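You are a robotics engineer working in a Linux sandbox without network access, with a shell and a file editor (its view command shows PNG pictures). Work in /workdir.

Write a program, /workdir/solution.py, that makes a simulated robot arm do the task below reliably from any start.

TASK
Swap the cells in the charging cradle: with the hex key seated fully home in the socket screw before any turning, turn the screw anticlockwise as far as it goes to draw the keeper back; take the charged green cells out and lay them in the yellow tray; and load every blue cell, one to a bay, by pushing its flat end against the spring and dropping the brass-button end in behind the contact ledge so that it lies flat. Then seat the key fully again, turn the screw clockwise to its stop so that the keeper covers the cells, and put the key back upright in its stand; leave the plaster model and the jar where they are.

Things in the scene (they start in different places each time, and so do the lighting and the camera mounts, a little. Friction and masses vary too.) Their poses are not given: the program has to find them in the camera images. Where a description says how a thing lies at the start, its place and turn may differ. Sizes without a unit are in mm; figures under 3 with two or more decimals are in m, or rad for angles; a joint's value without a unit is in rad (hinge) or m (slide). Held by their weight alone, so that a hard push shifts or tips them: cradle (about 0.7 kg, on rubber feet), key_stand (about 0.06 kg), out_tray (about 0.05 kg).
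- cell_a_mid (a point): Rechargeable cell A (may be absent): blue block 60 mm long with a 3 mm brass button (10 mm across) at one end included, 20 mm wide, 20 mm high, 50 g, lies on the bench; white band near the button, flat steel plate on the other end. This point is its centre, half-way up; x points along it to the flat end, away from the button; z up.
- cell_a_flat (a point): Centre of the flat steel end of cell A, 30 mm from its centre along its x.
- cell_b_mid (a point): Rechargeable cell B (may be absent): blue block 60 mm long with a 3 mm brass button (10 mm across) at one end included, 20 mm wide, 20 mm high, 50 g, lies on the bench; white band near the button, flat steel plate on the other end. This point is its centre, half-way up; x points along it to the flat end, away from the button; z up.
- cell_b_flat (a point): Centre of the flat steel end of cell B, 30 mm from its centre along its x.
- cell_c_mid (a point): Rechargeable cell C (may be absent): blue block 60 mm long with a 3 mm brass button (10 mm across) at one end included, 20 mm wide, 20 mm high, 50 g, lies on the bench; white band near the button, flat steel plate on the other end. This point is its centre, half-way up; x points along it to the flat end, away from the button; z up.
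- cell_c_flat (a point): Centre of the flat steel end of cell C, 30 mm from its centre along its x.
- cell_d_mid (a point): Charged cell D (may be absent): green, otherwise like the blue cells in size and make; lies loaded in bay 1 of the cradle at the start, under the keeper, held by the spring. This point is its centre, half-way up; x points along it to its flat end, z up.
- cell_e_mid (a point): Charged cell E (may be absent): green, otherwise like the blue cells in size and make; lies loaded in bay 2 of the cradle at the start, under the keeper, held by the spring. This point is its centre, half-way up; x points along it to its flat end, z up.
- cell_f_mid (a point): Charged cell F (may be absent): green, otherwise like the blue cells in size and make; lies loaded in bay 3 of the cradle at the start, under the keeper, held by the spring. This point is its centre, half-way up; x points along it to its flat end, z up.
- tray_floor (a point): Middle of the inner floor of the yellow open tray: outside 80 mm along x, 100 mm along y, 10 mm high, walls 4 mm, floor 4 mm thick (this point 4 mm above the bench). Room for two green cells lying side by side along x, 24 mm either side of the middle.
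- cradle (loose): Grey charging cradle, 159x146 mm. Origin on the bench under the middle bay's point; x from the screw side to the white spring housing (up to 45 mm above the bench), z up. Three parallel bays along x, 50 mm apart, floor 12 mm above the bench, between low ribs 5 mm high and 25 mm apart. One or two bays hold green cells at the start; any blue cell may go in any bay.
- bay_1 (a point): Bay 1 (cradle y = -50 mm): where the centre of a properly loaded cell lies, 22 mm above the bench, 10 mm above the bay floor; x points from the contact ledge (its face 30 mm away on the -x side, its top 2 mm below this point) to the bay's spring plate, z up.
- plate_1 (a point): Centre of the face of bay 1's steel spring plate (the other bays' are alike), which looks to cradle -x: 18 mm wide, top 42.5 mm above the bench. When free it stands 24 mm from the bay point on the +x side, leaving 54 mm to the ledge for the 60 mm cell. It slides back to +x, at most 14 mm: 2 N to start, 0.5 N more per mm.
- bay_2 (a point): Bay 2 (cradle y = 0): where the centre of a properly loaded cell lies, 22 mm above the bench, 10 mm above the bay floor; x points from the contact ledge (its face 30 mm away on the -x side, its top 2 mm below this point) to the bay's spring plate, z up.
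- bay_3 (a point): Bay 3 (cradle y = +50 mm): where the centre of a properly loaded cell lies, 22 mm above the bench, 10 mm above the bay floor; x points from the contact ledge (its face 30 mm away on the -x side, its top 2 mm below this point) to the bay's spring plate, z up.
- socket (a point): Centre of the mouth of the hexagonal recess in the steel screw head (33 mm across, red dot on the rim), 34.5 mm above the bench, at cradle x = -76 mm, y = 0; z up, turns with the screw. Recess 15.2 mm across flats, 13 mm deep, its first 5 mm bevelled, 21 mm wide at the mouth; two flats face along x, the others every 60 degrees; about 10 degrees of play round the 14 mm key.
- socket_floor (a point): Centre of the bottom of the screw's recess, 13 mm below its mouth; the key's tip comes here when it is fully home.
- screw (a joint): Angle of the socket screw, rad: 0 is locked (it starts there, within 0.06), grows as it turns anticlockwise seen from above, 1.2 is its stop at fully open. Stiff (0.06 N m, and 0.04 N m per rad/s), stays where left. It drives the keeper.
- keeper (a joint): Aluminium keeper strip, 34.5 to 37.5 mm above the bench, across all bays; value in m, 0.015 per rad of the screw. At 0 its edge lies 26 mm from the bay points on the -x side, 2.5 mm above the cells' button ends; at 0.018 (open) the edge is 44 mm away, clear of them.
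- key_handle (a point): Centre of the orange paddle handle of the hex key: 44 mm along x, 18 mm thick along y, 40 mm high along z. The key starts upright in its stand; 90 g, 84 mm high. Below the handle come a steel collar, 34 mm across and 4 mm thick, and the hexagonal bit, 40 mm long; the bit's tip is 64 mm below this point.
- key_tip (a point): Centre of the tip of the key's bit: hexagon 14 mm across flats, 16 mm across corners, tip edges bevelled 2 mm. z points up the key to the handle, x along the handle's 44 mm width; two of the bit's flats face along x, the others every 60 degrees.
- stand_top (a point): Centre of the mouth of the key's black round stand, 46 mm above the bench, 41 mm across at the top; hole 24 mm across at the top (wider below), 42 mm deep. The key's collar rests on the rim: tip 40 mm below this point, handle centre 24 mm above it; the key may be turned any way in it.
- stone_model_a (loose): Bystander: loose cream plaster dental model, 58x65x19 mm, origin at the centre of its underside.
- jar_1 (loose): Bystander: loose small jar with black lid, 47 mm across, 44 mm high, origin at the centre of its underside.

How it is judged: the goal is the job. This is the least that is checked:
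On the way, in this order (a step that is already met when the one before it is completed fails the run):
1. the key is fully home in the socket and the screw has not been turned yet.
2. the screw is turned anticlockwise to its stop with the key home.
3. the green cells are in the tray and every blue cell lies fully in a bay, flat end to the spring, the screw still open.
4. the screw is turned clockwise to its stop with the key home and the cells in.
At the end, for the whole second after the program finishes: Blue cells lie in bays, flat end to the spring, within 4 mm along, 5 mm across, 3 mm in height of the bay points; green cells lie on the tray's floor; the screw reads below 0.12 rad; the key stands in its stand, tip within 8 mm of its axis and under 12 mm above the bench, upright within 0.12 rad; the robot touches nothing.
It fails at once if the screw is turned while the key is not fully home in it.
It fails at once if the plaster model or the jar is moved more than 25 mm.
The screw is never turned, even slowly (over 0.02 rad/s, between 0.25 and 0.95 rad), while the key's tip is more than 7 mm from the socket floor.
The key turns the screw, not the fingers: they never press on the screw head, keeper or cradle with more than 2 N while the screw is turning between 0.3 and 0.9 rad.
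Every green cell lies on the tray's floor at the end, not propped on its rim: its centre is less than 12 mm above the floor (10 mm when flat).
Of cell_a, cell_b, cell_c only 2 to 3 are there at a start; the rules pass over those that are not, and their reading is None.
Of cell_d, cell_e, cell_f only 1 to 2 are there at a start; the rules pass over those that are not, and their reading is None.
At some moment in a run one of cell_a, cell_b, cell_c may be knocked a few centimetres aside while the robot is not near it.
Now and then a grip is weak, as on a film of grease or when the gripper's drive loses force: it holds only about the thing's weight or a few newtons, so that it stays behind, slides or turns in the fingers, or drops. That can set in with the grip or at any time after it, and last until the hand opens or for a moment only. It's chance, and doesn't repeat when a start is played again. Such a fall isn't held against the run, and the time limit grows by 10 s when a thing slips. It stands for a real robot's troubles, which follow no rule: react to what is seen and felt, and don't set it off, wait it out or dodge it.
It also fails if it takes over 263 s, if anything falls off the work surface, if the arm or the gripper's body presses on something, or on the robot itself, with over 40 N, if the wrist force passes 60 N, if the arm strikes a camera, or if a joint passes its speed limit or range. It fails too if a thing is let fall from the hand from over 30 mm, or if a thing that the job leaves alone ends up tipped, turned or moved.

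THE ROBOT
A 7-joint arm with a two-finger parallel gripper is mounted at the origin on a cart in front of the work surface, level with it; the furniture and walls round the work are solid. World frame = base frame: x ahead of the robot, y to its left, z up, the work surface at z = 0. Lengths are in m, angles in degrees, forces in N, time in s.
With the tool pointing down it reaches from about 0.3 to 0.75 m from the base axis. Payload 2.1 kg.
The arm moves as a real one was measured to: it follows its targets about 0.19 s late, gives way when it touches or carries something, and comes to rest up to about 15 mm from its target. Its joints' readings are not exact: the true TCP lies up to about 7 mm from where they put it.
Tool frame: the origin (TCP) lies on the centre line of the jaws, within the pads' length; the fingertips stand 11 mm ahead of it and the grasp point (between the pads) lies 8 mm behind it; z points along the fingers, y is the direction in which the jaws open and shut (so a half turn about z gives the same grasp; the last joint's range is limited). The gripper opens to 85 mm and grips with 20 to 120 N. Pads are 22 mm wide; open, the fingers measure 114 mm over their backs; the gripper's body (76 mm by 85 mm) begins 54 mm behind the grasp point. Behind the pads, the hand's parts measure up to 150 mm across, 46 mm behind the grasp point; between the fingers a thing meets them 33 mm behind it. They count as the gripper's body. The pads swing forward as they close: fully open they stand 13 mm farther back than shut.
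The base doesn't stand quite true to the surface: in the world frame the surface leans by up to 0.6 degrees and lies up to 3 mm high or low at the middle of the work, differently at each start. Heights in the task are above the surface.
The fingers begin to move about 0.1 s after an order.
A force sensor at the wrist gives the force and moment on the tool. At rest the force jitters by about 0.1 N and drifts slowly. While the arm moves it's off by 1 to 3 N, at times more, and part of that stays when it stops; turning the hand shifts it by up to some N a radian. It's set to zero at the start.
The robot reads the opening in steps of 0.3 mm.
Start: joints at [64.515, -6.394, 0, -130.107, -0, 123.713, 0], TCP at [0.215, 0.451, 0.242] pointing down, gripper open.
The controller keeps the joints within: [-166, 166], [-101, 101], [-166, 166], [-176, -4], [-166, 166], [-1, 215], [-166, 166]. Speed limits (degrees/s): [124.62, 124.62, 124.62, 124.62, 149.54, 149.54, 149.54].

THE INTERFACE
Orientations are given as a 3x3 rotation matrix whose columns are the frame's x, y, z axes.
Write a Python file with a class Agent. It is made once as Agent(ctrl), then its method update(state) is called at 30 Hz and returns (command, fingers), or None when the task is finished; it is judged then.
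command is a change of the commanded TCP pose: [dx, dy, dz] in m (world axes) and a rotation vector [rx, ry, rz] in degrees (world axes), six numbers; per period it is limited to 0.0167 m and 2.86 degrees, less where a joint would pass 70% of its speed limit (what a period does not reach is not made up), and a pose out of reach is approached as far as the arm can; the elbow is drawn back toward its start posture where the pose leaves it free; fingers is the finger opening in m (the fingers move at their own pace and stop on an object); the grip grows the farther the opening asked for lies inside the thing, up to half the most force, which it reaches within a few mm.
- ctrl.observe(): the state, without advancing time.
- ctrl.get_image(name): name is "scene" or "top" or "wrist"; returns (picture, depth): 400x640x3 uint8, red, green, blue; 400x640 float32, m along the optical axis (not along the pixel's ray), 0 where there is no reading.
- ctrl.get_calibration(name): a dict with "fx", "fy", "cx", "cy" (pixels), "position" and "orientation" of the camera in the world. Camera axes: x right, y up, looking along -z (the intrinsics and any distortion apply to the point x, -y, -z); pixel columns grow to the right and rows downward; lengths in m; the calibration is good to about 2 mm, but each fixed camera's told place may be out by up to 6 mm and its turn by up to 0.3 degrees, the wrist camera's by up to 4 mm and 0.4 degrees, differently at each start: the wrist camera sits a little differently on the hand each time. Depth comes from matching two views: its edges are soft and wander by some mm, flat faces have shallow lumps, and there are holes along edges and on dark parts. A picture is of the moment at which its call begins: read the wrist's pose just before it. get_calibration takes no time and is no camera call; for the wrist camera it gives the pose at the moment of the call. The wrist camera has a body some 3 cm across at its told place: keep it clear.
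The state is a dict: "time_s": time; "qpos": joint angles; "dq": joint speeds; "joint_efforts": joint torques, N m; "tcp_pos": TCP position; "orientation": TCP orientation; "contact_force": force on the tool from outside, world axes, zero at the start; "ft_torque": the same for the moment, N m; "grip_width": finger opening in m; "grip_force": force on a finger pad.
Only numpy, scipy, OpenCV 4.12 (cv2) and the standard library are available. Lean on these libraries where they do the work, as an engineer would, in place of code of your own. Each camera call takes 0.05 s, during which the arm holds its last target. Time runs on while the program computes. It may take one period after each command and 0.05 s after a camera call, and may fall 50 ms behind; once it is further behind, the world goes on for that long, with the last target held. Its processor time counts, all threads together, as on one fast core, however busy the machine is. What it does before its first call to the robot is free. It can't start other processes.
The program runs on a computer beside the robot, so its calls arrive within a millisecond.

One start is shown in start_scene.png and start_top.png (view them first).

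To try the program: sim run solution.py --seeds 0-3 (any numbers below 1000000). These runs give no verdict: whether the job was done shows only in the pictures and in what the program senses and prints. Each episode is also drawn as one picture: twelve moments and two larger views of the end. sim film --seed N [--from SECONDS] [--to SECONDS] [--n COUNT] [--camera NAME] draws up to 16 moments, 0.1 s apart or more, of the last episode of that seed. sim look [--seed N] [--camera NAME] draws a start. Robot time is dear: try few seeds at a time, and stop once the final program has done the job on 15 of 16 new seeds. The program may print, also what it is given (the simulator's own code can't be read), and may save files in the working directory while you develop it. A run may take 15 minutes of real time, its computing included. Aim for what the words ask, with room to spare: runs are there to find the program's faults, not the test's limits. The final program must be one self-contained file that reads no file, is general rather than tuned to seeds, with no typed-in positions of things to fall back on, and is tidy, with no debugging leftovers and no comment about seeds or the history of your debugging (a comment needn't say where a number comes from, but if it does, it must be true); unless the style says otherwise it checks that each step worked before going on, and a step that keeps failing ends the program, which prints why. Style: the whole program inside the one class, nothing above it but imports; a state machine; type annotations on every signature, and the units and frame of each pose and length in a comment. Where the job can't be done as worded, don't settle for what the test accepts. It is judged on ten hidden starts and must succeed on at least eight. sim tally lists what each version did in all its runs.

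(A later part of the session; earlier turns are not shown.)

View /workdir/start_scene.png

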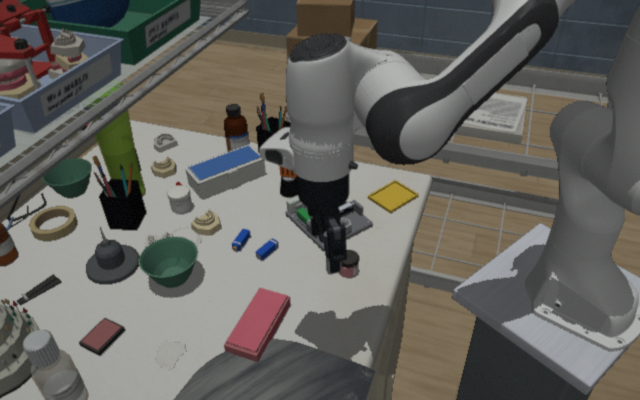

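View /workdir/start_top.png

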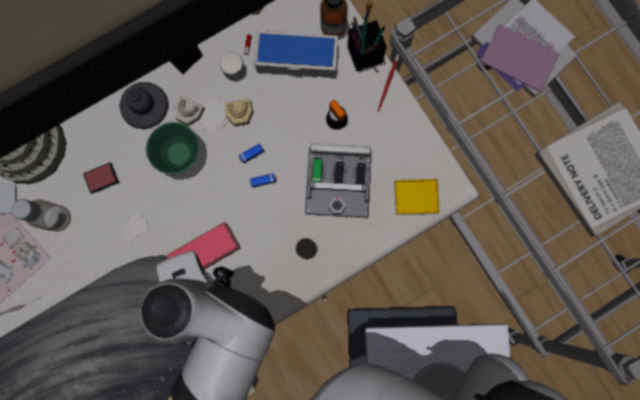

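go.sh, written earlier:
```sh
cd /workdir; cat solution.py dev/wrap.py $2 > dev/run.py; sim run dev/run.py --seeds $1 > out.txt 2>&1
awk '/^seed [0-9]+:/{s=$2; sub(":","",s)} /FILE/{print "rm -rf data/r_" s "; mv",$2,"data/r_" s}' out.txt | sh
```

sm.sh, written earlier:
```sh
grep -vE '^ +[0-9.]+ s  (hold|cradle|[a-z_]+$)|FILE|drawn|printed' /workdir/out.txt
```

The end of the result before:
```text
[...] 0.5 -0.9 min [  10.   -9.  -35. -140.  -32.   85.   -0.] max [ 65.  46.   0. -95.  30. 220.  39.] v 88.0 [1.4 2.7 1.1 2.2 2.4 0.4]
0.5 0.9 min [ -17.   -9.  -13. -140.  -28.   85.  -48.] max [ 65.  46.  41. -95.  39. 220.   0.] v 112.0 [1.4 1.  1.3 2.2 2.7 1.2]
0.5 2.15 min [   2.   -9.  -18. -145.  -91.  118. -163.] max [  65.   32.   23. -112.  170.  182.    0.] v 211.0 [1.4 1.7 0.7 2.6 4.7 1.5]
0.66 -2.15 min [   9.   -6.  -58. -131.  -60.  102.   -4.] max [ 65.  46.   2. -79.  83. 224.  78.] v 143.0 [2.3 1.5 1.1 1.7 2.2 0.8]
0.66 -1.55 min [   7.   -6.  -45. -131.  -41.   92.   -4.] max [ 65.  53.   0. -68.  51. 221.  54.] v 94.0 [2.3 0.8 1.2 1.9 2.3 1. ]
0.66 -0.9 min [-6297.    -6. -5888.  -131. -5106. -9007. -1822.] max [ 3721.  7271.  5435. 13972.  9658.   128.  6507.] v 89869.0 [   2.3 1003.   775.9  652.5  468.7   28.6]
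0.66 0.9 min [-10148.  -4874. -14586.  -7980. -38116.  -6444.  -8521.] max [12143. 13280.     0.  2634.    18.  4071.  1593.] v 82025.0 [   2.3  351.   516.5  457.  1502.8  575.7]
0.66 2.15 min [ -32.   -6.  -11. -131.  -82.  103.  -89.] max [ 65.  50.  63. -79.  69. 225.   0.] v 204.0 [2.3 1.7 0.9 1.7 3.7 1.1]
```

```bash
cd /workdir && wc -l solution.py && sed -n 1,420p solution.py
```

```bash
cd /workdir && sed -n 420,860p solution.py
```

```bash
cd /workdir && sed -n 860,1400p solution.py
```

```bash
cd /workdir/dev && cat go.sh sm.sh wrap.py inj.py ed.py a12.py plant.py off.py; sim tally
```

```text
1385 solution.py
import itertools
import math
from collections import Counter, deque
from dataclasses import dataclass
from typing import Any, Callable, Generator, Optional

import cv2
import numpy as np
from scipy.optimize import least_squares
from scipy.spatial.transform import Rotation


class Agent:
    """Swaps the cells of the charging cradle.

    A state machine: every `_state_*` method is a generator that yields once per control period
    and returns the name of the next state. A failed check raises `Fault`, which leads to the
    state `recover`; a state that keeps failing ends the program.

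    Units: m, rad, N, s. A pose is a 4x4 matrix, in the world frame unless its comment names
    another. A cell's pose is that of the middle of its coloured body, x towards the flat end;
    the key's is that of the middle of its handle, z up the key.
    """

    class Fault(Exception):
        """A step did not work."""

    class Defeat(Fault):
        """A step has been repeated too often to go on."""

    @dataclass
    class View:
        """One picture with its geometry."""
        hsv: np.ndarray       # hue 0-179, saturation and value 0-255
        lens: np.ndarray      # fx, fy, cx, cy, pixels
        eye: np.ndarray       # camera pose, world
        tcp: np.ndarray       # TCP pose at the moment of the picture, world
        rays: np.ndarray      # ray of each pixel per m of depth, world
        depth: np.ndarray     # m along the optical axis, 0 where unknown
        points: np.ndarray    # point of each pixel, m, world
        bench: np.ndarray     # pose whose xy plane is the bench, world
        height: np.ndarray    # m above the bench, NaN where unknown

    Steps = Generator[None, None, Any]

    PERIOD = 1 / 30           # s
    MAX_FAULTS = 5            # failures in a row of one state that end the program

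    # Arm. Links as modified Denavit-Hartenberg rows: a (m), d (m), alpha (quarter turns).
    LINKS = ((0, .333, 0), (0, 0, -1), (0, .316, 1), (.0825, 0, 1), (-.0825, .384, -1), (0, 0, 1),
             (.088, 0, 1))
    FLANGE = 0.107                                                  # m along the last axis
    JOINT_STIFFNESS = np.diag([40., 30, 50, 25, 35, 25, 10])        # N m/rad
    FLANGE_STIFFNESS = np.diag([400., 400, 400, 15, 15, 15])        # N/m and N m/rad
    FRICTION_AID = np.array([.32, .92, .21, .79, .95, .51, .15])    # N m, below each joint's friction
    FRICTION_BAND = np.array([8, 2, 8, 2, 30, 4, 6]) / 1000         # rad of error for most of that aid
    JOINT_STEP = np.radians([2.7] * 4 + [3.2] * 3)                  # rad per period that is not cut short
    MOMENT_ARM = 0.27                 # m behind the TCP, the point the wrist's moment refers to
    WRIST_RANGE = math.radians(155)   # usable yaw of the hand either side of the arm's azimuth
    MAX_INTEGRAL = np.array([0.02] * 3 + [0.08] * 3)    # m and rad of command offset
    BUMP = 18.0                       # N, force that aborts a free move

    # Hand, m, tool frame.
    DOWN = np.diag([1., -1, -1, 1])   # tool pose that points down its parent's z, x shared
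    OPEN = 0.085
    FINGERTIP = 0.011                 # ahead of the TCP
    PAD_SIDE = -0.0106                # x of the pads' side that faces the wrist camera
    PAD_OUTLINE = -0.0064             # z at which the open pads' outline ends on that side
    SHUT = 0.010                      # opening asked for to grip: well inside every thing
    CAMERA = (-0.083, 0.014, -0.131)  # middle of the wrist camera's body
    FIRM = 35.0                       # N; a sound grip gives about 60

    # Things. Hue ranges, then half sizes and offsets in m in each thing's own frame.
    HUES = {"blue": (100, 126), "green": (45, 77), "orange": (5, 19), "yellow": (18, 38)}
    PATCHES = {"blue": ((4e-4, 3e-3), (0.003, 0.075), 85),      # seen area (m2), height (m) and
               "green": ((4e-4, 3e-3), (0.003, 0.075), 85),     # least saturation
               "orange": ((4e-4, 4e-3), (0.008, 0.12), 110),
               "yellow": ((3e-3, 12e-3), (-0.01, 0.015), 120)}
    CELL = np.array([.0285, .010, .010])
    HANDLE = np.array([.022, .009, .020])
    BEVEL = 0.0025                    # radius of the cells' and the handle's edges
    KEY_LENGTH = 0.064                # handle centre to tip
    KEY_PLAY = math.radians(10)       # each way, in the socket
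    KEY_CARRY = 0.080                 # height of the carried key's tip: clear even if it slides down
    STAND_TOP = 0.046                 # above the bench
    STAND_DEPTH = 0.040               # tip below the stand's top when the collar rests
    TRAY_FLOOR = 0.004                # above the bench
    TRAY_SLOTS = (-0.023, 0.023)      # y of the two places for green cells

    # Cradle, m, cradle frame.
    BAYS = (-0.05, 0.0, 0.05)         # y
    SEAT_X, SEAT_Z = 0.0015, 0.022    # middle of a loaded cell's body
    SPRING_TRAVEL = 0.006             # compression by a loaded cell
    SOCKET_X, SOCKET_MOUTH, SOCKET_FLOOR = -0.076, 0.0345, 0.0215
    KEEPER_TOP = 0.0375
    KEEPER_SHUT = -0.032              # x of the strip's middle line with the screw at 0
    KEEPER_PITCH = 0.015              # m per rad of the screw
    SCREW_OPEN = 1.2                  # rad

    def __init__(self, ctrl: Any) -> None:
        self.ctrl = ctrl
        self.forces: deque = deque(maxlen=3)    # latest wrist wrenches, N and N m, world
        self._sense(ctrl.observe())

        self.home = self.tcp.copy()             # TCP pose at the start, world
        self.goal = self.tcp.copy()             # TCP pose the states ask for, world
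        self.sent = self.tcp.copy()             # TCP pose last commanded, world
        self.expected = self.tcp.copy()         # TCP pose of an ideal arm with the same lag, world
        self.recent = deque([self.tcp.copy()] * 3, maxlen=3)    # latest goals, world
        self.integral = np.zeros(6)             # command offset, m and rad, world
        self.unloaded = np.zeros(6)             # that offset when the hand last rested in free air
        self.last_error = np.zeros(6)           # m and rad, world
        self.pace = np.zeros(6)                 # smoothed speed of the goal, m/s and rad/s, world
        self.soft = np.zeros(3, bool)           # world axes left to the arm's own compliance
        self.push = np.zeros(3)                 # force the hand is to exert, N, world
        self.fingers = self.OPEN                # m

        self.mount_error = np.zeros(3)          # wrist camera, true less told place, m, tool frame
        self.bench = np.eye(4)                  # pose whose xy plane is the bench, world
        self.cradle = np.eye(4)                 # pose, world
        self.screw = 0.0                        # rad
        self.tray = np.eye(4)                   # pose on the bench, world
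        self.stand = np.zeros(3)                # middle of the stand's mouth, m, world
        self.key_spot = np.zeros(3)             # where the key was last known to be, m, world
        self.key_stowed = True
        self.stop_felt = False                  # the screw was turned until it resisted
        self.stock = {"blue": 0, "green": 0}    # how many cells there are
        self.laid: Optional[list] = None        # poses of the green cells in the tray, world
        self.loaded: list = []                  # poses of the blue cells in the bays, world
        self.job = ("blue", np.zeros(3))        # colour and place (m, world) of the next cell
        self.vacant = np.eye(4)                 # pose on the bench of the last cell taken, world
        self.carried: Optional[str] = None      # colour of the thing in the hand
        self.half = self.CELL                   # half sizes of its gripped part, m, its own frame
        self.held = np.eye(4)                   # its pose, tool frame
        self.slipped = False                    # the grip has been weak, or the thing has shifted
        self.phase = "unlock"                   # then "swap", "lock" and "tidy"
        self.faults: Counter = Counter()
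        self.machine = self._run()

    def update(self, state: dict) -> Optional[tuple[np.ndarray, float]]:
        self._sense(state)
        self._watch_grip()
        try:
            next(self.machine)
        except StopIteration:
            return None
        return self._servo(), self.fingers

    # ------------------------------------------------------------------ state machine

    def _run(self) -> Steps:
        state = "survey"
        while state != "done":
            self._say(state)
            try:
                following = yield from getattr(self, "_state_" + state)()
                self.faults[state] = 0
            except self.Fault as fault:
                self._say(f"{state} failed: {fault}")
                self.faults[state] += 1
                if self.faults[state] >= self.MAX_FAULTS or isinstance(fault, self.Defeat):
                    self._say(f"giving up, because {state} keeps failing: {fault}")
                    return
                following = "survey" if state == "survey" else "recover"
            state = following
        self._say("finished: cells swapped, keeper shut, key in its stand")

    def _say(self, text: str) -> None:
        print(f"{self.state['time_s']:6.1f} s  {text}")

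    def _require(self, condition: Any, reason: str) -> None:
        if not condition:
            raise self.Fault(reason)

    def _count_retry(self, name: str, reason: str, most: int = MAX_FAULTS) -> None:
        """Count one more round of a loop of states, and give up after `most` of them."""
        self.faults[name] += 1
        if self.faults[name] > most:
            raise self.Defeat(reason)

    def _state_survey(self) -> Steps:
        """Find everything roughly, calibrate the wrist camera, then measure the cradle."""
        yield from self._travel(self.home)
        top = self._look("top")
        spots = {colour: self._spots(top, colour) for colour in self.HUES}
        for colour, found in spots.items():
            self._require(found, f"nothing {colour} in the top view")
        self.stock = {colour: len(spots[colour]) for colour in self.stock}
        self.key_spot = self.stand = max(spots["orange"], key=lambda spot: spot[2])
        self.tray = self._pose(spots["yellow"][0])
        above = np.mean(spots["green"], axis=0)
        yield from self._look_at(above, 0.15)
        self._calibrate_mount()
        self._find_cradle(self._look(), above)
        return "fetch_key"

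    def _state_fetch_key(self) -> Steps:
        """Grip the upright key by its handle, in the stand or wherever it stayed behind."""
        key, _ = yield from self._seek_key()
        if key[2, 2] < 0.97:
            return "raise_key"
        if self.key_stowed:
            self.stand = self._out_of(key, (0, 0, self.STAND_DEPTH - self.KEY_LENGTH))
        self.key_stowed = False
        if abs(self._wrist_turn(key)) > math.pi / 2:
            key = key @ self._pose(yaw=math.pi)
        grasp = key @ self._pose((0, 0, -0.004)) @ self.DOWN
        yield from self._grasp("orange", key, grasp, 0.042, 0.045)
        unturned = self.phase in ("unlock", "lock") and not self.stop_felt
        return "seat_key" if unturned and self._key_in_socket() else "lift_key"

    def _state_lift_key(self) -> Steps:
        """Draw the held key straight up until its tip clears the stand and the cradle."""
        tip = self._into(self.bench, self._tip(self.tcp @ self.held))[2]
        upright = (self.tcp @ self.held)[2, 2] > 0.97
        mouth = self.SOCKET_MOUTH if self._key_in_socket() else self.STAND_TOP
        depth = mouth - tip if upright else 0.0
        yield from self._lift(self.KEY_CARRY - tip, 0.07, depth if depth > 0.009 else 0.0)
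        return "inspect_screw" if self._fit_for_socket() and self.phase in ("unlock", "lock") else "stow_key"

    def _state_inspect_screw(self) -> Steps:
        """With the key in hand, measure the socket and see whether the screw is at its stop."""
        socket = self.cradle @ self._pose((self.SOCKET_X, 0, 0))
        yield from self._travel(self._holding(socket @ self._upright(self.KEY_CARRY, 0.035)))
        view = self._check_hold()
        if not self._fit_for_socket():
            self._count_retry("reseat", "the key keeps shifting in the fingers")
            return "stow_key"
        self._find_cradle(view)
        if not self.stop_felt:
            return "seat_key"
        self.stop_felt = False
        stop = self.SCREW_OPEN if self.phase == "unlock" else 0.0
        if abs(self.screw - stop) > 0.08:
            self._count_retry("turn", f"the screw stands at {self.screw:.2f} rad")
            return "seat_key"
        self.phase = "swap" if self.phase == "unlock" else "tidy"
        return "stow_key"

    def _state_seat_key(self) -> Steps:
        """Put the bit fully home in the socket."""
        up = self.cradle[:3, 2]
        if self._key_in_socket():
            yield from self._press(-up, 0.012, 5.0, give_after=0.0)
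        else:
            flats = math.remainder(self.screw, math.pi / 3)
            socket = self.cradle @ self._pose((self.SOCKET_X, 0, 0), flats)
            above = socket @ self._upright(self.SOCKET_MOUTH + 0.004)
            yield from self._move(self._holding(self._shifted(above, (0, 0, 0.006))))
            self._check_hold()
            yield from self._move(self._holding(above))
            yield from self._settle(0.0008)
            yield from self._press(-up, 0.022, 5.0, give_after=0.008)
        self.push = -3.0 * up
        yield from self._wait(0.3)
        self._check_hold()
        tip = self._into(self.cradle, self._tip(self.tcp @ self.held))
        self._say(f"tip {(tip - (self.SOCKET_X, 0, self.SOCKET_FLOOR)) * 1000} mm")
        self._require(abs(tip[2] - self.SOCKET_FLOOR) < 0.002, "the key is not fully home")
        if self.slipped:
            yield from self._release(0.042, 0.05)
            raise self.Fault("the grip is weak")
        return "turn_screw"

    def _state_turn_screw(self) -> Steps:
        """Turn the seated key until the screw's stop is felt."""
        sense, stop = (1, self.SCREW_OPEN) if self.phase == "unlock" else (-1, 0.0)
        key, axis = self.tcp @ self.held, self.cradle[:3, 2] * sense
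        lead = math.remainder(self._yaw(key) - self._yaw(self.cradle) - self.screw, math.pi / 3)
        sweep = sense * (stop - self.screw - lead) + self.KEY_PLAY      # rad, to the expected stop
        start, tip = self.goal, self._tip(key)
        give = np.zeros(3)          # m, world: how far the goal has yielded to side forces
        running: list = []          # N m, the torque on the last stretch before the stop
        turned = speed = rise = 0.0
        while rise < 0.045 and turned < sweep + 0.4:
            speed = min(speed + 0.06, 0.7, max(0.2, 3 * (sweep - 0.15 - turned)))
            turned += speed * self.PERIOD
            side = np.cross(self.cradle[:3, 2], self.wrench[3:]) / (self.MOMENT_ARM + self.KEY_LENGTH)
            give = np.clip(give + 0.003 * self.PERIOD * side, -0.012, 0.012)
            self.goal = self._shifted(self._swung(start, tip, axis * turned), give)
            yield
            torque = -self.wrench[3:] @ axis
            self._require(torque < 0.45, "the screw is blocked")
            self._require(self._tip(self.tcp @ self.held)[2] < tip[2] + 0.002, "the key rode up")
            if sweep - 0.2 < turned < sweep:
                running.append(torque)
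            elif running:
                rise = torque - np.median(running)
        reached = sense * self._wrap(self._yaw(self.tcp) - self._yaw(start))
        self._say(f"turned {math.degrees(reached):.1f} of {math.degrees(sweep):.1f} degrees, "
                  f"ending at {np.median(running):.3f} + {rise:.3f} N m give {give * 1000}")
        self.stop_felt = True
        # The bit is wedged now. Turning back briskly frees it; slowly it would drag the screw along.
        slack = min(reached, sweep + 0.15) - self.KEY_PLAY - 0.05
        for angle in np.arange(reached, slack, -0.048):
            self.goal = self._shifted(self._swung(start, tip, axis * angle), give)
            yield
        yield from self._wait(0.4)
        return "lift_key"

    def _state_stow_key(self) -> Steps:
        """Stand the key in its stand."""
        yaw = self._azimuth(self.stand)
        stand = self._on_bench(self.stand, yaw)
        yield from self._travel(self._holding(stand @ self._upright(self.KEY_CARRY, 0.022)))
        self._find_stand(self._check_hold())
        stand = self._on_bench(self.stand, yaw)
        above = stand @ self._upright(self.STAND_TOP + 0.005)
        yield from self._move(self._holding(self._shifted(above, (0, 0, 0.008))))
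        self._check_hold()
        yield from self._move(self._holding(above))
        yield from self._settle(0.0012)
        yield from self._press(-stand[:3, 2], self.STAND_DEPTH + 0.012, 3.5, speed=0.03)
        self._check_hold()
        tip = self._into(stand, self._tip(self.tcp @ self.held))
        self._require(tip[2] < self.STAND_TOP - self.STAND_DEPTH + 0.008, "the key missed the hole")
        yield from self._release(2 * self.half[1] + 0.024, 0.05)
        key, _ = yield from self._seek_key()
        tip = self._into(stand, self._tip(key))
        self._require(key[2, 2] > 0.995 and math.hypot(*tip[:2]) < 0.007 and tip[2] < 0.010,
                      "the key does not stand upright in its stand")
        self.key_stowed = True
        return {"swap": "choose_cell", "tidy": "done"}.get(self.phase, "fetch_key")

    def _state_raise_key(self) -> Steps:
        """Grip a fallen key at a slant, so that leaning the hand the other way sets it upright.
        If there is no room for that, first lay the key somewhere else."""
        key, view = yield from self._seek_key()
        heading, lean = self._azimuth(key[:3, 2]), math.acos(key[2, 2])
        frame = self._pose(key[:3, 3], heading, lean)       # the key, rolled until its y is level
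        opening = 2 * np.abs(frame[:3, 1] @ key[:3, :3]) @ self.HANDLE + 0.016
        points = self._without_key(self._obstacles(view), key)
        slanted = self._key_grasp(view, frame, lean / 2)
        turn = abs(self._wrist_turn(slanted))
        reachable = 0.9 < turn < 2.15 or lean < 0.7 and turn < 2.15
        if reachable and self._clashes(points, slanted, opening) < 8 + 40 * self.faults["lay_key"]:
            yield from self._grasp("orange", frame, slanted, opening, 0.05)
            self.faults["lay_key"] = 0
            yield from self._lift(0.09, 0.08, 0.03)
            return "stow_key"
        self._count_retry("lay_key", "the fallen key stays out of the hand's reach")
        wide = yield from self._look_at(self._out_of(self.cradle, (0.05, 0, 0)), 0.30)
        place = self._key_berth(wide, key)
        if turn > math.pi / 2:
            frame = frame @ self._pose(yaw=math.pi)
            place = place @ self._pose(yaw=math.pi)
        options = [(self._key_grasp(view, frame @ self._pose((0, 0, shift)), 0.0, lift), opening - less,
                    600 * abs(shift) + 2500 * lift + 1200 * less)
                   for shift, lift, less in itertools.product((0, 0.008, -0.006), (0, 0.005, 0.01), (0, 0.006))]
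        yield from self._grasp("orange", frame, *self._roomiest(points, options), 0.045)
        yield from self._lift(0.06, 0.08, 0.03)
        yield from self._travel(self._holding(self._shifted(place, (0, 0, 0.025))))
        yield from self._press(-self.bench[:3, 2], 0.028, 2.5)
        yield from self._release(2 * self.half[1] + 0.02, 0.05)
        return "fetch_key"

    def _state_choose_cell(self) -> Steps:
        """Look over the cradle and the bench, and choose the next cell that is out of place."""
        if self.laid is None:
            yield from self._inspect_tray()
        view = yield from self._look_over_cradle()
        cells = [(colour, cell) for colour in self.stock for cell in self._find_cells(view, colour)]
        self.loaded = [cell for colour, cell in cells if colour == "blue" and self._is_loaded(cell)]
        in_the_way = [(colour, cell[:3, 3]) for colour, cell in cells
                      if self._over_cradle(cell[:3, 3]) and not self._in_place(colour, cell)]
        if in_the_way:
            self.job = max(in_the_way, key=lambda job: job[1][2])
            return "pick_cell"
        placed = {"green": len(self.laid), "blue": len(self.loaded)}
        missing = [colour for colour in placed if placed[colour] < self.stock[colour]]
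        colour = missing[0] if missing else "blue"
        strays = self._strays(view, colour) or self._strays(self._look("top"), colour)
        if missing and not strays:
            strays = self._strays((yield from self._look_at(self.cradle[:3, 3], 0.26)), colour)
        if missing and not strays:
            yield from self._travel(self.home)
            strays = self._strays(self._look("top"), colour)
        if strays and (missing or len(self.loaded) < len(self.BAYS) and self.faults["pick_cell"] < 2):
            self.job = (colour, strays[self.faults["pick_cell"] // 2 % len(strays)])
            return "pick_cell"
        if missing:
            self.laid = None
            raise self.Fault(f"a {colour} cell cannot be found")
        self.phase = "lock"
        return "fetch_key"

    def _state_pick_cell(self) -> Steps:
        """Grip the chosen cell with its button towards the wrist camera, and lift it."""
        colour, spot = self.job
        cell, view = yield from self._seek_cell(colour, spot)
        in_cradle = self._over_cradle(cell[:3, 3])
        sprung = self._is_sprung(cell)
        cell = self._pose(cell[:3, 3], self._yaw(cell), -math.asin(cell[2, 0]))
        excess = abs(self._wrist_turn(cell)) - self.WRIST_RANGE
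        side = math.copysign(1, self._wrist_turn(cell))
        if excess > 0:
            cell = cell @ self._pose(yaw=math.pi)
        grasp, opening = self._plan_cell_grasp(view, cell)
        yield from self._grasp(colour, cell, grasp, opening, 0.035)
        flat_on_bench = self._into(view.bench, cell[:3, 3])[2] < 0.012
        if flat_on_bench:
            self.vacant = cell
        if excess > 0 and colour == "blue":
            # The wrist cannot reach this heading: turn the cell until it can, and grip anew.
            self._count_retry("turn_cell", "a cell keeps its awkward heading", 8)
            yield from self._lift(0.006 if flat_on_bench else 0.05, 0.1, 0.006)
            heading = self._azimuth(self.vacant[:3, 3]) + side * (self.WRIST_RANGE - 0.14) + math.pi
            place = self._on_bench(self.vacant[:3, 3], heading) @ self._pose((0, 0, self.CELL[2]))
            if flat_on_bench:
                yield from self._move(self._holding(self._shifted(place, (0, 0, 0.005))))
                yield from self._press(-self.bench[:3, 2], 0.009, 3.0)
                yield from self._release(opening, 0.04)
            else:
                yield from self._set_down(place)
            self.job = (colour, place[:3, 3])
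            return "pick_cell"
        if sprung and not self.slipped:
            yield from self._unhook(cell)
        rise = 0.075 - self._into(self.bench, self.goal[:3, 3])[2]
        yield from self._lift(rise, 0.12, 0.008 if in_cradle else 0.05)
```

```text
        yield from self._lift(rise, 0.12, 0.008 if in_cradle else 0.05)
        return "lay_in_tray" if colour == "green" else "load_bay"

    def _state_lay_in_tray(self) -> Steps:
        """Lay the held green cell on a free side of the tray's floor."""
        others = [self._into(self.tray, cell[:3, 3])[1] for cell in self.laid]
        slot = max(self.TRAY_SLOTS, key=lambda y: min((abs(y - o) for o in others), default=0))
        yield from self._set_down(self.tray @ self._pose((0, slot, self.TRAY_FLOOR + self.CELL[2])))
        yield from self._inspect_tray()
        self._require(len(self.laid) > len(others), "the cell does not lie on the tray's floor")
        return "choose_cell"

    def _state_load_bay(self) -> Steps:
        """Push the flat end against the spring, and lower the button end behind the ledge."""
        taken = [self._into(self.cradle, cell[:3, 3])[1] for cell in self.loaded]
        free = [y for y in self.BAYS if all(abs(y - other) > 0.02 for other in taken)]
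        self._require(free, "no bay is free")
        bay = self._pose((self.SEAT_X, min(free, key=abs), self.SEAT_Z))
        entry = -0.009      # m along the bay from the seat: the way in between keeper and plate
        if self._fit_for_bay():
            yield from self._travel(self._holding(self.cradle @ bay @ self._pose((entry, 0, 0.036))))
            seat = self._on_socket(self._check_hold(), self.cradle) @ bay
        if not self._fit_for_bay():
            yield from self._set_down(self.vacant)
            raise self.Fault("the cell sits badly in the fingers")
        yield from self._move(self._holding(seat @ self._pose((entry, 0, 0.023))), 0.03, 5.0)
        if self.slipped:
            yield from self._press(-seat[:3, 2], 0.018, 2.0, speed=0.03)
            yield from self._release(0.032, 0.04)
            raise self.Fault("the grip is too weak for the spring")
        yield from self._settle(0.0012)
        yield from self._push_in(seat, entry)
        yield from self._release(0.032, 0.04)
        view = yield from self._look_over_cradle()
        loaded = [cell for cell in self._find_cells(view, "blue") if self._is_loaded(cell)]
        self._require(len(loaded) > len(taken), "the cell does not lie flat in its bay")
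        return "choose_cell"

    def _state_recover(self) -> Steps:
        """Get clear, and take the job up again with whatever is still in the hand."""
        self._anchor()
        if self._dropped():
            self.carried = None
        if self.carried == "orange":
            return "lift_key"
        if self.carried:
            yield from self._rise(0.075, 0.06)
            self._check_hold()
            return "lay_in_tray" if self.carried == "green" else "load_bay"
        if self._into(self.bench, self.tcp[:3, 3])[2] < 0.12:
            yield from self._release(min(self.state["grip_width"] + 0.012, self.OPEN), 0.03)
        return "choose_cell" if self.phase == "swap" and self.key_stowed else "fetch_key"

    # ------------------------------------------------------------------ looking for things

    def _look_at(self, spot: np.ndarray, height: float, yaw: Optional[float] = None) -> Steps:
        """Return a wrist view from `height` (m) above the bench at `spot` (m, world)."""
        yaw = self._azimuth(spot) if yaw is None else yaw
        yield from self._travel(self._on_bench(spot, yaw) @ self._pose((0, 0, height)) @ self.DOWN)
        return self._look()

    def _look_over_cradle(self) -> Steps:
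        """Measure the cradle anew, and return the wrist view of its bays."""
        height = 0.105 + 0.02 * self.faults["choose_cell"]
        view = yield from self._look_at(self.cradle[:3, 3], height, self._yaw(self.cradle))
        self._find_cradle(view)
        return view

    def _inspect_tray(self) -> Steps:
        """Measure the tray, and list the green cells that lie properly in it."""
        for height in (0.11, 0.13):
            view = yield from self._look_at(self._out_of(self.tray, (0.02, 0, 0)), height,
                                            self._yaw(self.cradle))
            if self._find_tray(view):
                self.laid = [cell for cell in self._find_cells(view, "green") if self._is_laid(cell)]
                return
        raise self.Fault("the tray is not in full view")

    def _seek_key(self) -> Steps:
        """Return the key's pose and the close view that gave it."""
        for attempt in range(4):
            yaw = self._azimuth(self.key_spot) + (0, 0, 0.8, -0.8)[attempt]
            view = yield from self._look_at(self.key_spot, 0.16, yaw)
            key = self._find_key(view)
            spots = self._spots(view, "orange") if key is None else [key[:3, 3]]
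            if key is not None and self._gap(spots[0], self.key_spot) < 0.035:
                self.key_spot = spots[0]
                return key, view
            if not spots:
                yield from self._travel(self.home)
                spots = self._spots(self._look("top"), "orange")
            self._require(spots, "the key is nowhere in view")
            self.key_spot = min(spots, key=lambda spot: self._gap(spot, self.key_spot))
        raise self.Fault("the key's pose cannot be made out")

    def _seek_cell(self, colour: str, spot: np.ndarray) -> Steps:
        """Return the pose of the misplaced cell nearest to `spot` (m, world), and the view."""
        for turn in (0, 0, 0.9, -0.9):
            yaw = self._yaw(self.cradle) if self._over_cradle(spot) else self._azimuth(spot)
            view = yield from self._look_at(spot, 0.12, yaw + turn)
            cells = [cell for cell in self._find_cells(view, colour) if not self._in_place(colour, cell)]
            cell = min(cells, key=lambda pose: self._gap(pose[:3, 3], spot), default=None)
            if cell is not None and self._gap(cell[:3, 3], spot) < 0.03:
                return cell, view
            strays = self._strays(view, colour)
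            self._require(strays, f"no {colour} cell at the expected place")
            spot = min(strays, key=lambda stray: self._gap(stray, spot))
        raise self.Fault(f"the {colour} cell's pose cannot be made out")

    def _strays(self, view: View, colour: str) -> list[np.ndarray]:
        """Return the rough places (m, world) of a colour's cells that are not in place, those
        farthest from the placed ones first."""
        placed = self.laid if colour == "green" else self.loaded

        def apart(spot: np.ndarray) -> float:
            return min((self._gap(spot, cell[:3, 3]) for cell in placed), default=1.0)

        return sorted((spot for spot in self._spots(view, colour) if apart(spot) > 0.027),
                      key=apart, reverse=True)

    def _over_cradle(self, point: np.ndarray) -> bool:
        x, y, _ = self._into(self.cradle, point)
        return -0.1 < x < 0.065 and abs(y) < 0.076

    def _from_seat(self, cell: np.ndarray) -> np.ndarray:
        """Return a cell's pose relative to that of a loaded cell in the nearest bay."""
        local = np.linalg.inv(self.cradle) @ cell
        bay = min(self.BAYS, key=lambda y: abs(y - local[1, 3]))
        return self._shifted(local, (-self.SEAT_X, -bay, -self.SEAT_Z))

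    def _is_sprung(self, cell: np.ndarray) -> bool:
        """Return whether a cell is clamped between a bay's plate and its ledge."""
        local = self._from_seat(cell)
        return bool((np.abs(local[:3, 3]) < (0.0048, 0.006, 0.005)).all() and local[0, 0] > 0.98)

    def _is_loaded(self, cell: np.ndarray) -> bool:
        local = self._from_seat(cell)
        return bool((np.abs(local[:3, 3]) < (0.0025, 0.004, 0.0015)).all()
                    and local[0, 0] > 0.99 and abs(local[2, 0]) < 0.035)

    def _is_laid(self, cell: np.ndarray) -> bool:
        """Return whether a cell lies flat along one side of the tray's floor."""
        local = np.linalg.inv(self.tray) @ cell
        x, y, z = local[:3, 3]
        return bool(abs(x) < 0.012 and 0.012 < abs(y) < 0.04 and abs(local[0, 0]) > 0.96
                    and z < self.TRAY_FLOOR + self.CELL[2] + 0.0015 and abs(local[2, 0]) < 0.05)

    def _in_place(self, colour: str, cell: np.ndarray) -> bool:
        return self._is_laid(cell) if colour == "green" else self._is_loaded(cell)

    def _key_in_socket(self) -> bool:
        """Return whether the held key's tip is down in the socket."""
        x, y, z = self._into(self.cradle, self._tip(self.tcp @ self.held))
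        return math.hypot(x - self.SOCKET_X, y) < 0.008 and z < self.SOCKET_MOUTH - 0.009

    def _fit_for_socket(self) -> bool:
        """Return whether the key is held squarely enough, by its flat sides, to be seated."""
        return (self.half[1] < self.half[0] and abs(self._held_pitch()) < 0.12
                and np.linalg.norm(self.held[:3, 3]) < 0.016)

    def _fit_for_bay(self) -> bool:
        """Return whether the held cell leaves the fingers room to load it."""
        x, _, z = self._into(self.held, np.array([0, 0, self.FINGERTIP]))
        return abs(self._held_pitch()) < 0.4 and abs(x) < 0.018 and -0.005 < z < 0.0075

    # ------------------------------------------------------------------ handling things

    def _grasp(self, colour: str, thing: np.ndarray, grasp: np.ndarray, opening: float,
               standoff: float) -> Steps:
        """Come in from `standoff` (m) behind the TCP pose `grasp` with the fingers at `opening`
        (m), and grip the thing whose pose is `thing`."""
        yield from self._travel(grasp @ self._pose((0, 0, -standoff)), opening, 0.002)
        yield from self._move(grasp, 0.06, 7.0)
        yield from self._settle(0.0012)
        self.soft[:2] = True
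        yield from self._set_fingers(self.SHUT)
        if self.state["grip_force"] < self.FIRM:
            self._say("the grip is weak: gripping again")
            yield from self._set_fingers(opening)
            yield from self._set_fingers(self.SHUT)
        self._anchor()
        sizes = [self.HANDLE, self.HANDLE[[1, 0, 2]]] if colour == "orange" else [self.CELL]
        width = self.state["grip_width"]
        self.half = min(sizes, key=lambda half: abs(2 * half[1] - width))
        self._require(abs(width - 2 * self.half[1]) < 0.0035, "the grip missed")
        local = np.linalg.inv(self.tcp) @ thing
        pitch = math.atan2(-local[2, 0], local[0, 0])
        self.held = self._pose((local[0, 3], 0, local[2, 3]), pitch=pitch) @ self.DOWN
        self.carried, self.slipped = colour, False
        self._check_hold(fresh=True)

    def _lift(self, rise: float, speed: float, undo: float) -> Steps:
        """Lift the held thing by `rise` (m) at `speed` (m/s). If the grip proves weak within the
        first `undo` (m), put the thing back and let go of it."""
        self._anchor()
        start, up = self.goal, self.bench[:3, 2]
        end = self._shifted(start, up * max(rise, 0.0))
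        level = (self.tcp @ self.held)[2, 3]

        def failing() -> bool:
            return undo > 0 and self.slipped and self.tcp[2, 3] - start[2, 3] < undo

        yield from self._move(end, speed, until=failing)
        if failing():
            risen = self.tcp[2, 3] - start[2, 3]
            self._jump(self._shifted(start, up * risen))
            yield from self._press(-up, risen + 0.002, 3.0, speed=0.03)
            self._check_hold()
            if (self.tcp @ self.held)[2, 3] < level + 0.004:
                yield from self._release(2 * self.half[1] + 0.014, 0.05)
                raise self.Fault("the grip is weak")
            self._anchor()
            yield from self._move(end, speed)
        self._check_hold()

    def _release(self, opening: float, back: float) -> Steps:
        """Open the fingers to `opening` (m) and draw back along them by `back` (m)."""
        self._anchor()
        yield from self._wait(0.25)
        self.carried = None
        yield from self._set_fingers(opening)
        self._anchor()
        yield from self._move(self.goal @ self._pose((0, 0, -back)), 0.12, 30.0)

    def _set_down(self, place: np.ndarray) -> Steps:
        """Lower the held cell to the pose `place` until it is supported, and let go."""
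        def above(height: float) -> np.ndarray:
            # A cell that has turned far in the fingers goes down end first, not the hand sideways.
            pitch = self._held_pitch()
            slant = pitch - np.clip(pitch, -0.4, 0.4)
            lift = height + self.CELL[0] * abs(math.sin(slant))
            return self._holding(place @ self._pose((0, 0, lift), pitch=-slant))

        yield from self._travel(above(0.022))
        self._check_hold()
        yield from self._move(above(0.010), 0.08)
        yield from self._settle(0.0015)
        yield from self._press(-place[:3, 2], 0.014, 3.0)
        yield from self._release(0.030, 0.04)

    def _unhook(self, cell: np.ndarray) -> Steps:
        """Tilt the button end of the gripped cell at `cell` over the ledge and let the spring out."""
        edge = self._out_of(cell, self.CELL * (1, 0, 1))
        tilted = self._swung(self.goal, edge, 0.21 * cell[:3, 1])
        yield from self._move(self._shifted(tilted, -0.002 * cell[:3, 0]), 0.012)
        yield from self._move(self._shifted(tilted, -0.008 * cell[:3, 0]), 0.02)
        yield from self._wait(0.2)

    def _push_in(self, seat: np.ndarray, entry: float) -> Steps:
        """Bring the held cell from `entry` (m along the bay) above the pose `seat` down into it.

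        Sliding down the plate while pushing it adds weight, so that the cradle stays put. A button
        that lands on the ledge is pressed down and pushed on until it drops.
        """
        times = (0, 0.25, 1.55, 2.0, 4.0)                   # s
        xs = (entry, -0.006, 0.0018, 0.0018, 0.0118)        # m along the bay from the seat
        zs = (0.023, 0.022, 0.006, 0, 0)                    # m above the seat
        along, up, idle = seat[:3, 0], seat[:3, 2], self.wrench[2]
        for time in np.arange(0, times[-1], self.PERIOD):
            x, z = np.interp(time, times, xs), np.interp(time, times, zs)
            self.goal = self._holding(seat @ self._pose((x, 0, z)))
            spring = np.interp(x + self.SPRING_TRAVEL, (0, 0.002, 0.008), (0, 3, 6))    # N
            weight = np.interp(time, (1.9, 2.5), (0, 7))                                # N
            self.push = (0.85 * spring + 0.3 * weight) * along - (0.3 * spring + weight) * up
            self.soft[2] = time > 1.9
            yield
            if self._into(seat, (self.tcp @ self.held)[:3, 3])[2] < 0.0012 or self._dropped():
                break
            self._require(self.wrench[2] - idle < 25, "the cell is jammed")
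        self._say(f"cell at {self._into(seat, (self.tcp @ self.held)[:3, 3]) * 1000} mm after {time:.2f}")
        yield from self._wait(0.1)

    # ------------------------------------------------------------------ choosing grasps

    def _obstacles(self, view: View) -> np.ndarray:
        """Return points (m, world) of what stands on the bench, without the hand and edge blur."""
        sharp = cv2.morphologyEx(view.depth, cv2.MORPH_GRADIENT, np.ones((3, 3), np.uint8)) < 0.005
        below_hand = view.height < self._into(view.bench, view.tcp[:3, 3])[2] - 0.02
        return view.points[sharp & (view.height > 0.004) & below_hand][::2].astype(float)

    def _clashes(self, points: np.ndarray, grasp: np.ndarray, opening: float) -> int:
        """Return how many points (m, world) lie in or near the hand at the TCP pose `grasp`."""
        local = self._into(grasp, points)
        x, y = np.abs(local[:, :2]).T
        behind = self.FINGERTIP + 0.001 - local[:, 2]       # m behind the fingertips
        jaw = opening / 2
        thickness = np.interp(behind, (0.035, 0.045), (0.014, 0.023))
        width = np.interp(behind, (0, 0.01, 0.035, 0.065), (jaw + 0.010, jaw + 0.017, jaw + 0.019, 0.078))
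        in_fingers = (behind > 0) & (x < thickness) & (y < width)
        in_body = (behind > 0.07) & (np.hypot(x, y) < np.interp(behind, (0.14, 0.2), (0.047, 0.075)))
        in_camera = (np.abs(local - self.CAMERA) < (0.035, 0.05, 0.035)).all(axis=1)
        return int(np.count_nonzero(in_fingers | in_body | in_camera))

    def _roomiest(self, points: np.ndarray, options: list) -> tuple[np.ndarray, float]:
        """Return TCP pose and opening (m) of the best of the (pose, opening, penalty) options."""
        points = points[np.linalg.norm(points[:, :2] - options[0][0][:2, 3], axis=1) < 0.15]
        return min(options, key=lambda option: self._clashes(points, *option[:2]) + option[2])[:2]

    def _plan_cell_grasp(self, view: View, cell: np.ndarray) -> tuple[np.ndarray, float]:
        """Return the TCP pose and the opening (m) that grip the cell at `cell` with most room."""
        points = self._obstacles(view)
        points = points[(np.abs(self._into(cell, points)) > self.CELL + (0.005, 0.0035, 0.004)).any(axis=1)]
        slope = -math.asin(cell[2, 0])
        options = []
        for shift, lean, lift, opening in itertools.product(
                (0, -0.007, 0.007, -0.013, 0.013), (0, -0.25, 0.25), (0, 0.003, 0.006), (0.036, 0.029)):
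            tilt = np.clip(slope + lean, -0.45, 0.45) - slope
            # The pads' lowest corner stays 8 mm above the cell's underside, and so above the ribs.
            tip = min(0.006, -0.002 + lift + 0.011 * abs(math.sin(tilt)))
            grasp = (cell @ self._pose((shift, 0, tip), pitch=tilt)
                     @ self._pose((0, 0, self.FINGERTIP)) @ self.DOWN)
            penalty = 900 * abs(shift) + 70 * abs(lean) + 4000 * lift + 2000 * (0.036 - opening)
            options.append((grasp, opening, penalty))
        return self._roomiest(points, options)

    def _key_grasp(self, view: View, key: np.ndarray, tilt: float, lift: float = 0.0) -> np.ndarray:
        """Return the TCP pose that grips the handle of a fallen key at `key`, whose y is level,
        leaning by `tilt` (rad) towards the handle's top and held back by `lift` (m)."""
        height = self._into(view.bench, key[:3, 3])[2]
        reach = min(0.008, (height - 0.004 - 0.011 * math.sin(tilt)) / math.cos(tilt)) - lift
        hand = self._pose(key[:3, 3], math.atan2(-key[0, 1], key[1, 1]), tilt)
        return hand @ self._pose((0, 0, self.FINGERTIP - reach)) @ self.DOWN

    def _key_berth(self, view: View, key: np.ndarray) -> np.ndarray:
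        """Return a pose, lying on bare bench, at which the key now at `key` can be gripped at a slant."""
        points = self._without_key(self._obstacles(view), key)
        points = points[np.unique(np.rint(points / 0.008), axis=0, return_index=True)[1]]
        void = ~(view.height > -0.01) & (view.depth > 0)        # beyond the bench's edge
        bare = np.abs(np.nan_to_num(view.height)) < 0.003
        footprint = np.array([(x, y, 0) for x in np.arange(-0.076, 0.035, 0.006)
                              for y in np.arange(-0.03, 0.031, 0.006) if x > -0.035 or abs(y) < 0.02])
        surround = footprint * (1.4, 2.2, 0)
        berths = []
        for radius, azimuth, turn in itertools.product(
                np.arange(0.36, 0.65, 0.025), np.arange(-0.7, 0.71, 0.05) + self._azimuth(self.cradle[:3, 3]),
                (-1.95, -1.55, -1.15, 1.15, 1.55, 1.95)):
            spot = radius * np.array([math.cos(azimuth), math.sin(azimuth), 0])
            floor = self._on_bench(spot, azimuth + turn, view.bench)
            if (self._pixels(view, bare, self._out_of(floor, footprint), False).all()
                    and not self._pixels(view, void, self._out_of(floor, surround), True).any()):
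                berth = floor @ self._pose((0, 0, 0.013), pitch=math.pi / 2)
                clashes = self._clashes(points, self._key_grasp(view, berth, 0.95), 0.078)
                berths.append((clashes + 5 * self._gap(spot, self.stand) + abs(abs(turn) - 1.55), berth))
        self._require(berths, "there is no bare bench to lay the key on")
        return min(berths, key=lambda berth: berth[0])[1]

    def _without_key(self, points: np.ndarray, key: np.ndarray) -> np.ndarray:
        """Return the points (m, world) that do not belong to the key at `key`."""
        local = self._into(key, points)
        on_bit = (np.hypot(local[:, 0], local[:, 1]) < 0.021) & (np.abs(local[:, 2] + 0.042) < 0.026)
        return points[(self._box_distance(local, self.HANDLE) > 0.005) & ~on_bit]

    # ------------------------------------------------------------------ motion

    def _travel(self, goal: np.ndarray, opening: float = OPEN, tolerance: float = 0.003) -> Steps:
        """Go to the TCP pose `goal` over the things on the bench; an empty hand takes `opening`."""
        start, end = self.goal[:3, 3], goal[:3, 3]
        turn = np.linalg.norm(self._twist(goal, self.goal)[3:])
        if self._gap(start, end) > 0.03 or turn > 0.3:
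            nearest = min(self._gap(point, self.stand) for point in np.linspace(start, end, 20))
            height = 0.118 if nearest < 0.12 else 0.075     # m, TCP above the bench
            if self.carried == "orange":
                height = self.KEY_CARRY + np.linalg.norm(self._tip(self.held))
            yield from self._rise(height)
            if not self.carried:
                self.fingers = opening
            missing = max(0.0, height - self._into(self.bench, end)[2])
            yield from self._move(self._shifted(goal, (0, 0, missing)))
        if not self.carried:
            self.fingers = opening
        yield from self._move(goal, 0.15)
        yield from self._settle(tolerance)

    def _rise(self, height: float, speed: float = 0.2) -> Steps:
        """Go straight up until the TCP is at least `height` (m) above the bench."""
        missing = height - self._into(self.bench, self.goal[:3, 3])[2]
        if missing > 0.006:
            yield from self._move(self._shifted(self.goal, (0, 0, missing)), speed)

    def _move(self, goal: np.ndarray, speed: float = 0.25, limit: float = BUMP,
              until: Callable[[], bool] = bool) -> Steps:
        """Go straight to the TCP pose `goal` at up to `speed` (m/s), unless `until` comes true
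        first; fail on a force of `limit` (N)."""
        start, idle = self.goal, self.wrench[:3]
        shift = goal[:3, 3] - start[:3, 3]
        # The yaw goes the way round that keeps the last joint within its range.
        yaw = (self._wrist_turn(goal) - self._wrist_turn(start)
               + self._azimuth(goal[:3, 3]) - self._azimuth(start[:3, 3]))
        tilt = self._twist(self._pose(yaw=-yaw) @ goal, start)[3:]
        length, angle = np.linalg.norm(shift), abs(yaw) + np.linalg.norm(tilt)
        if length < 1e-4 and angle < 1e-3:
            return
        ramp = min(0.55, 0.15 + 1.3 * math.sqrt(length + 0.1 * angle))
        cruise = max(length / speed, angle / 1.2, 0.6 * ramp)
        pace = np.convolve(np.ones(math.ceil(cruise / self.PERIOD)),
                           np.hanning(math.ceil(ramp / self.PERIOD)))
        for share in np.cumsum(pace)[1:] / pace.sum():
            if until():
                return
            self.goal = self._pose(start[:3, 3] + share * shift, share * yaw)
            self.goal[:3, :3] = (self.goal[:3, :3] @ Rotation.from_rotvec(share * tilt).as_matrix()
                                 @ start[:3, :3])
            yield
            self._require(np.linalg.norm(self.wrench[:3] - idle) < limit, "the hand met an obstacle")
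            self._require(not self._dropped(), "the thing left the fingers")

    def _press(self, direction: np.ndarray, distance: float, force: float, speed: float = 0.02,
               give_after: float = math.inf) -> Steps:
        """Advance along `direction` (world) by up to `distance` (m); return whether `force` (N)
        was met. After `give_after` (m) the hand lets itself be guided sideways."""
        start, idle = self.goal, self.wrench[:3]
        for step in range(1, math.ceil((distance / speed + 0.3) / self.PERIOD)):
            advance = min(distance, step * speed * self.PERIOD)
            self.goal = self._shifted(start, direction * advance)
            self.soft[:2] = advance > give_after
            yield
            if (idle - self.wrench[:3]) @ direction > force:
                beyond = (self.goal[:3, 3] - self.tcp[:3, 3]) @ direction
                self._jump(self._shifted(self.goal, -beyond * direction))
                self.soft[2] = True
                return True
        return False

    def _settle(self, tolerance: float) -> Steps:
        """Wait until the TCP rests within `tolerance` (m) of its goal, or comes no nearer."""
        calm = 0
        for _ in range(45):
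            error = self._twist(self.goal, self.tcp)
            near = max(np.linalg.norm(error[:3] * (1, 1, 0.6)), 0.08 * np.linalg.norm(error[3:]))
            still = np.abs(self.state["dq"]).max() < 2.5
            fingers = self.carried or abs(self.state["grip_width"] - self.fingers) < 0.002
            calm = calm + 1 if near < tolerance and still and fingers else 0
            if calm >= 2:
                break
            yield
        self._require(near < 0.006, "the arm does not reach its goal")
        self.unloaded = self.integral

    def _set_fingers(self, opening: float) -> Steps:
        """Ask for `opening` (m) and wait until the fingers have stopped."""
        self.fingers = opening
```

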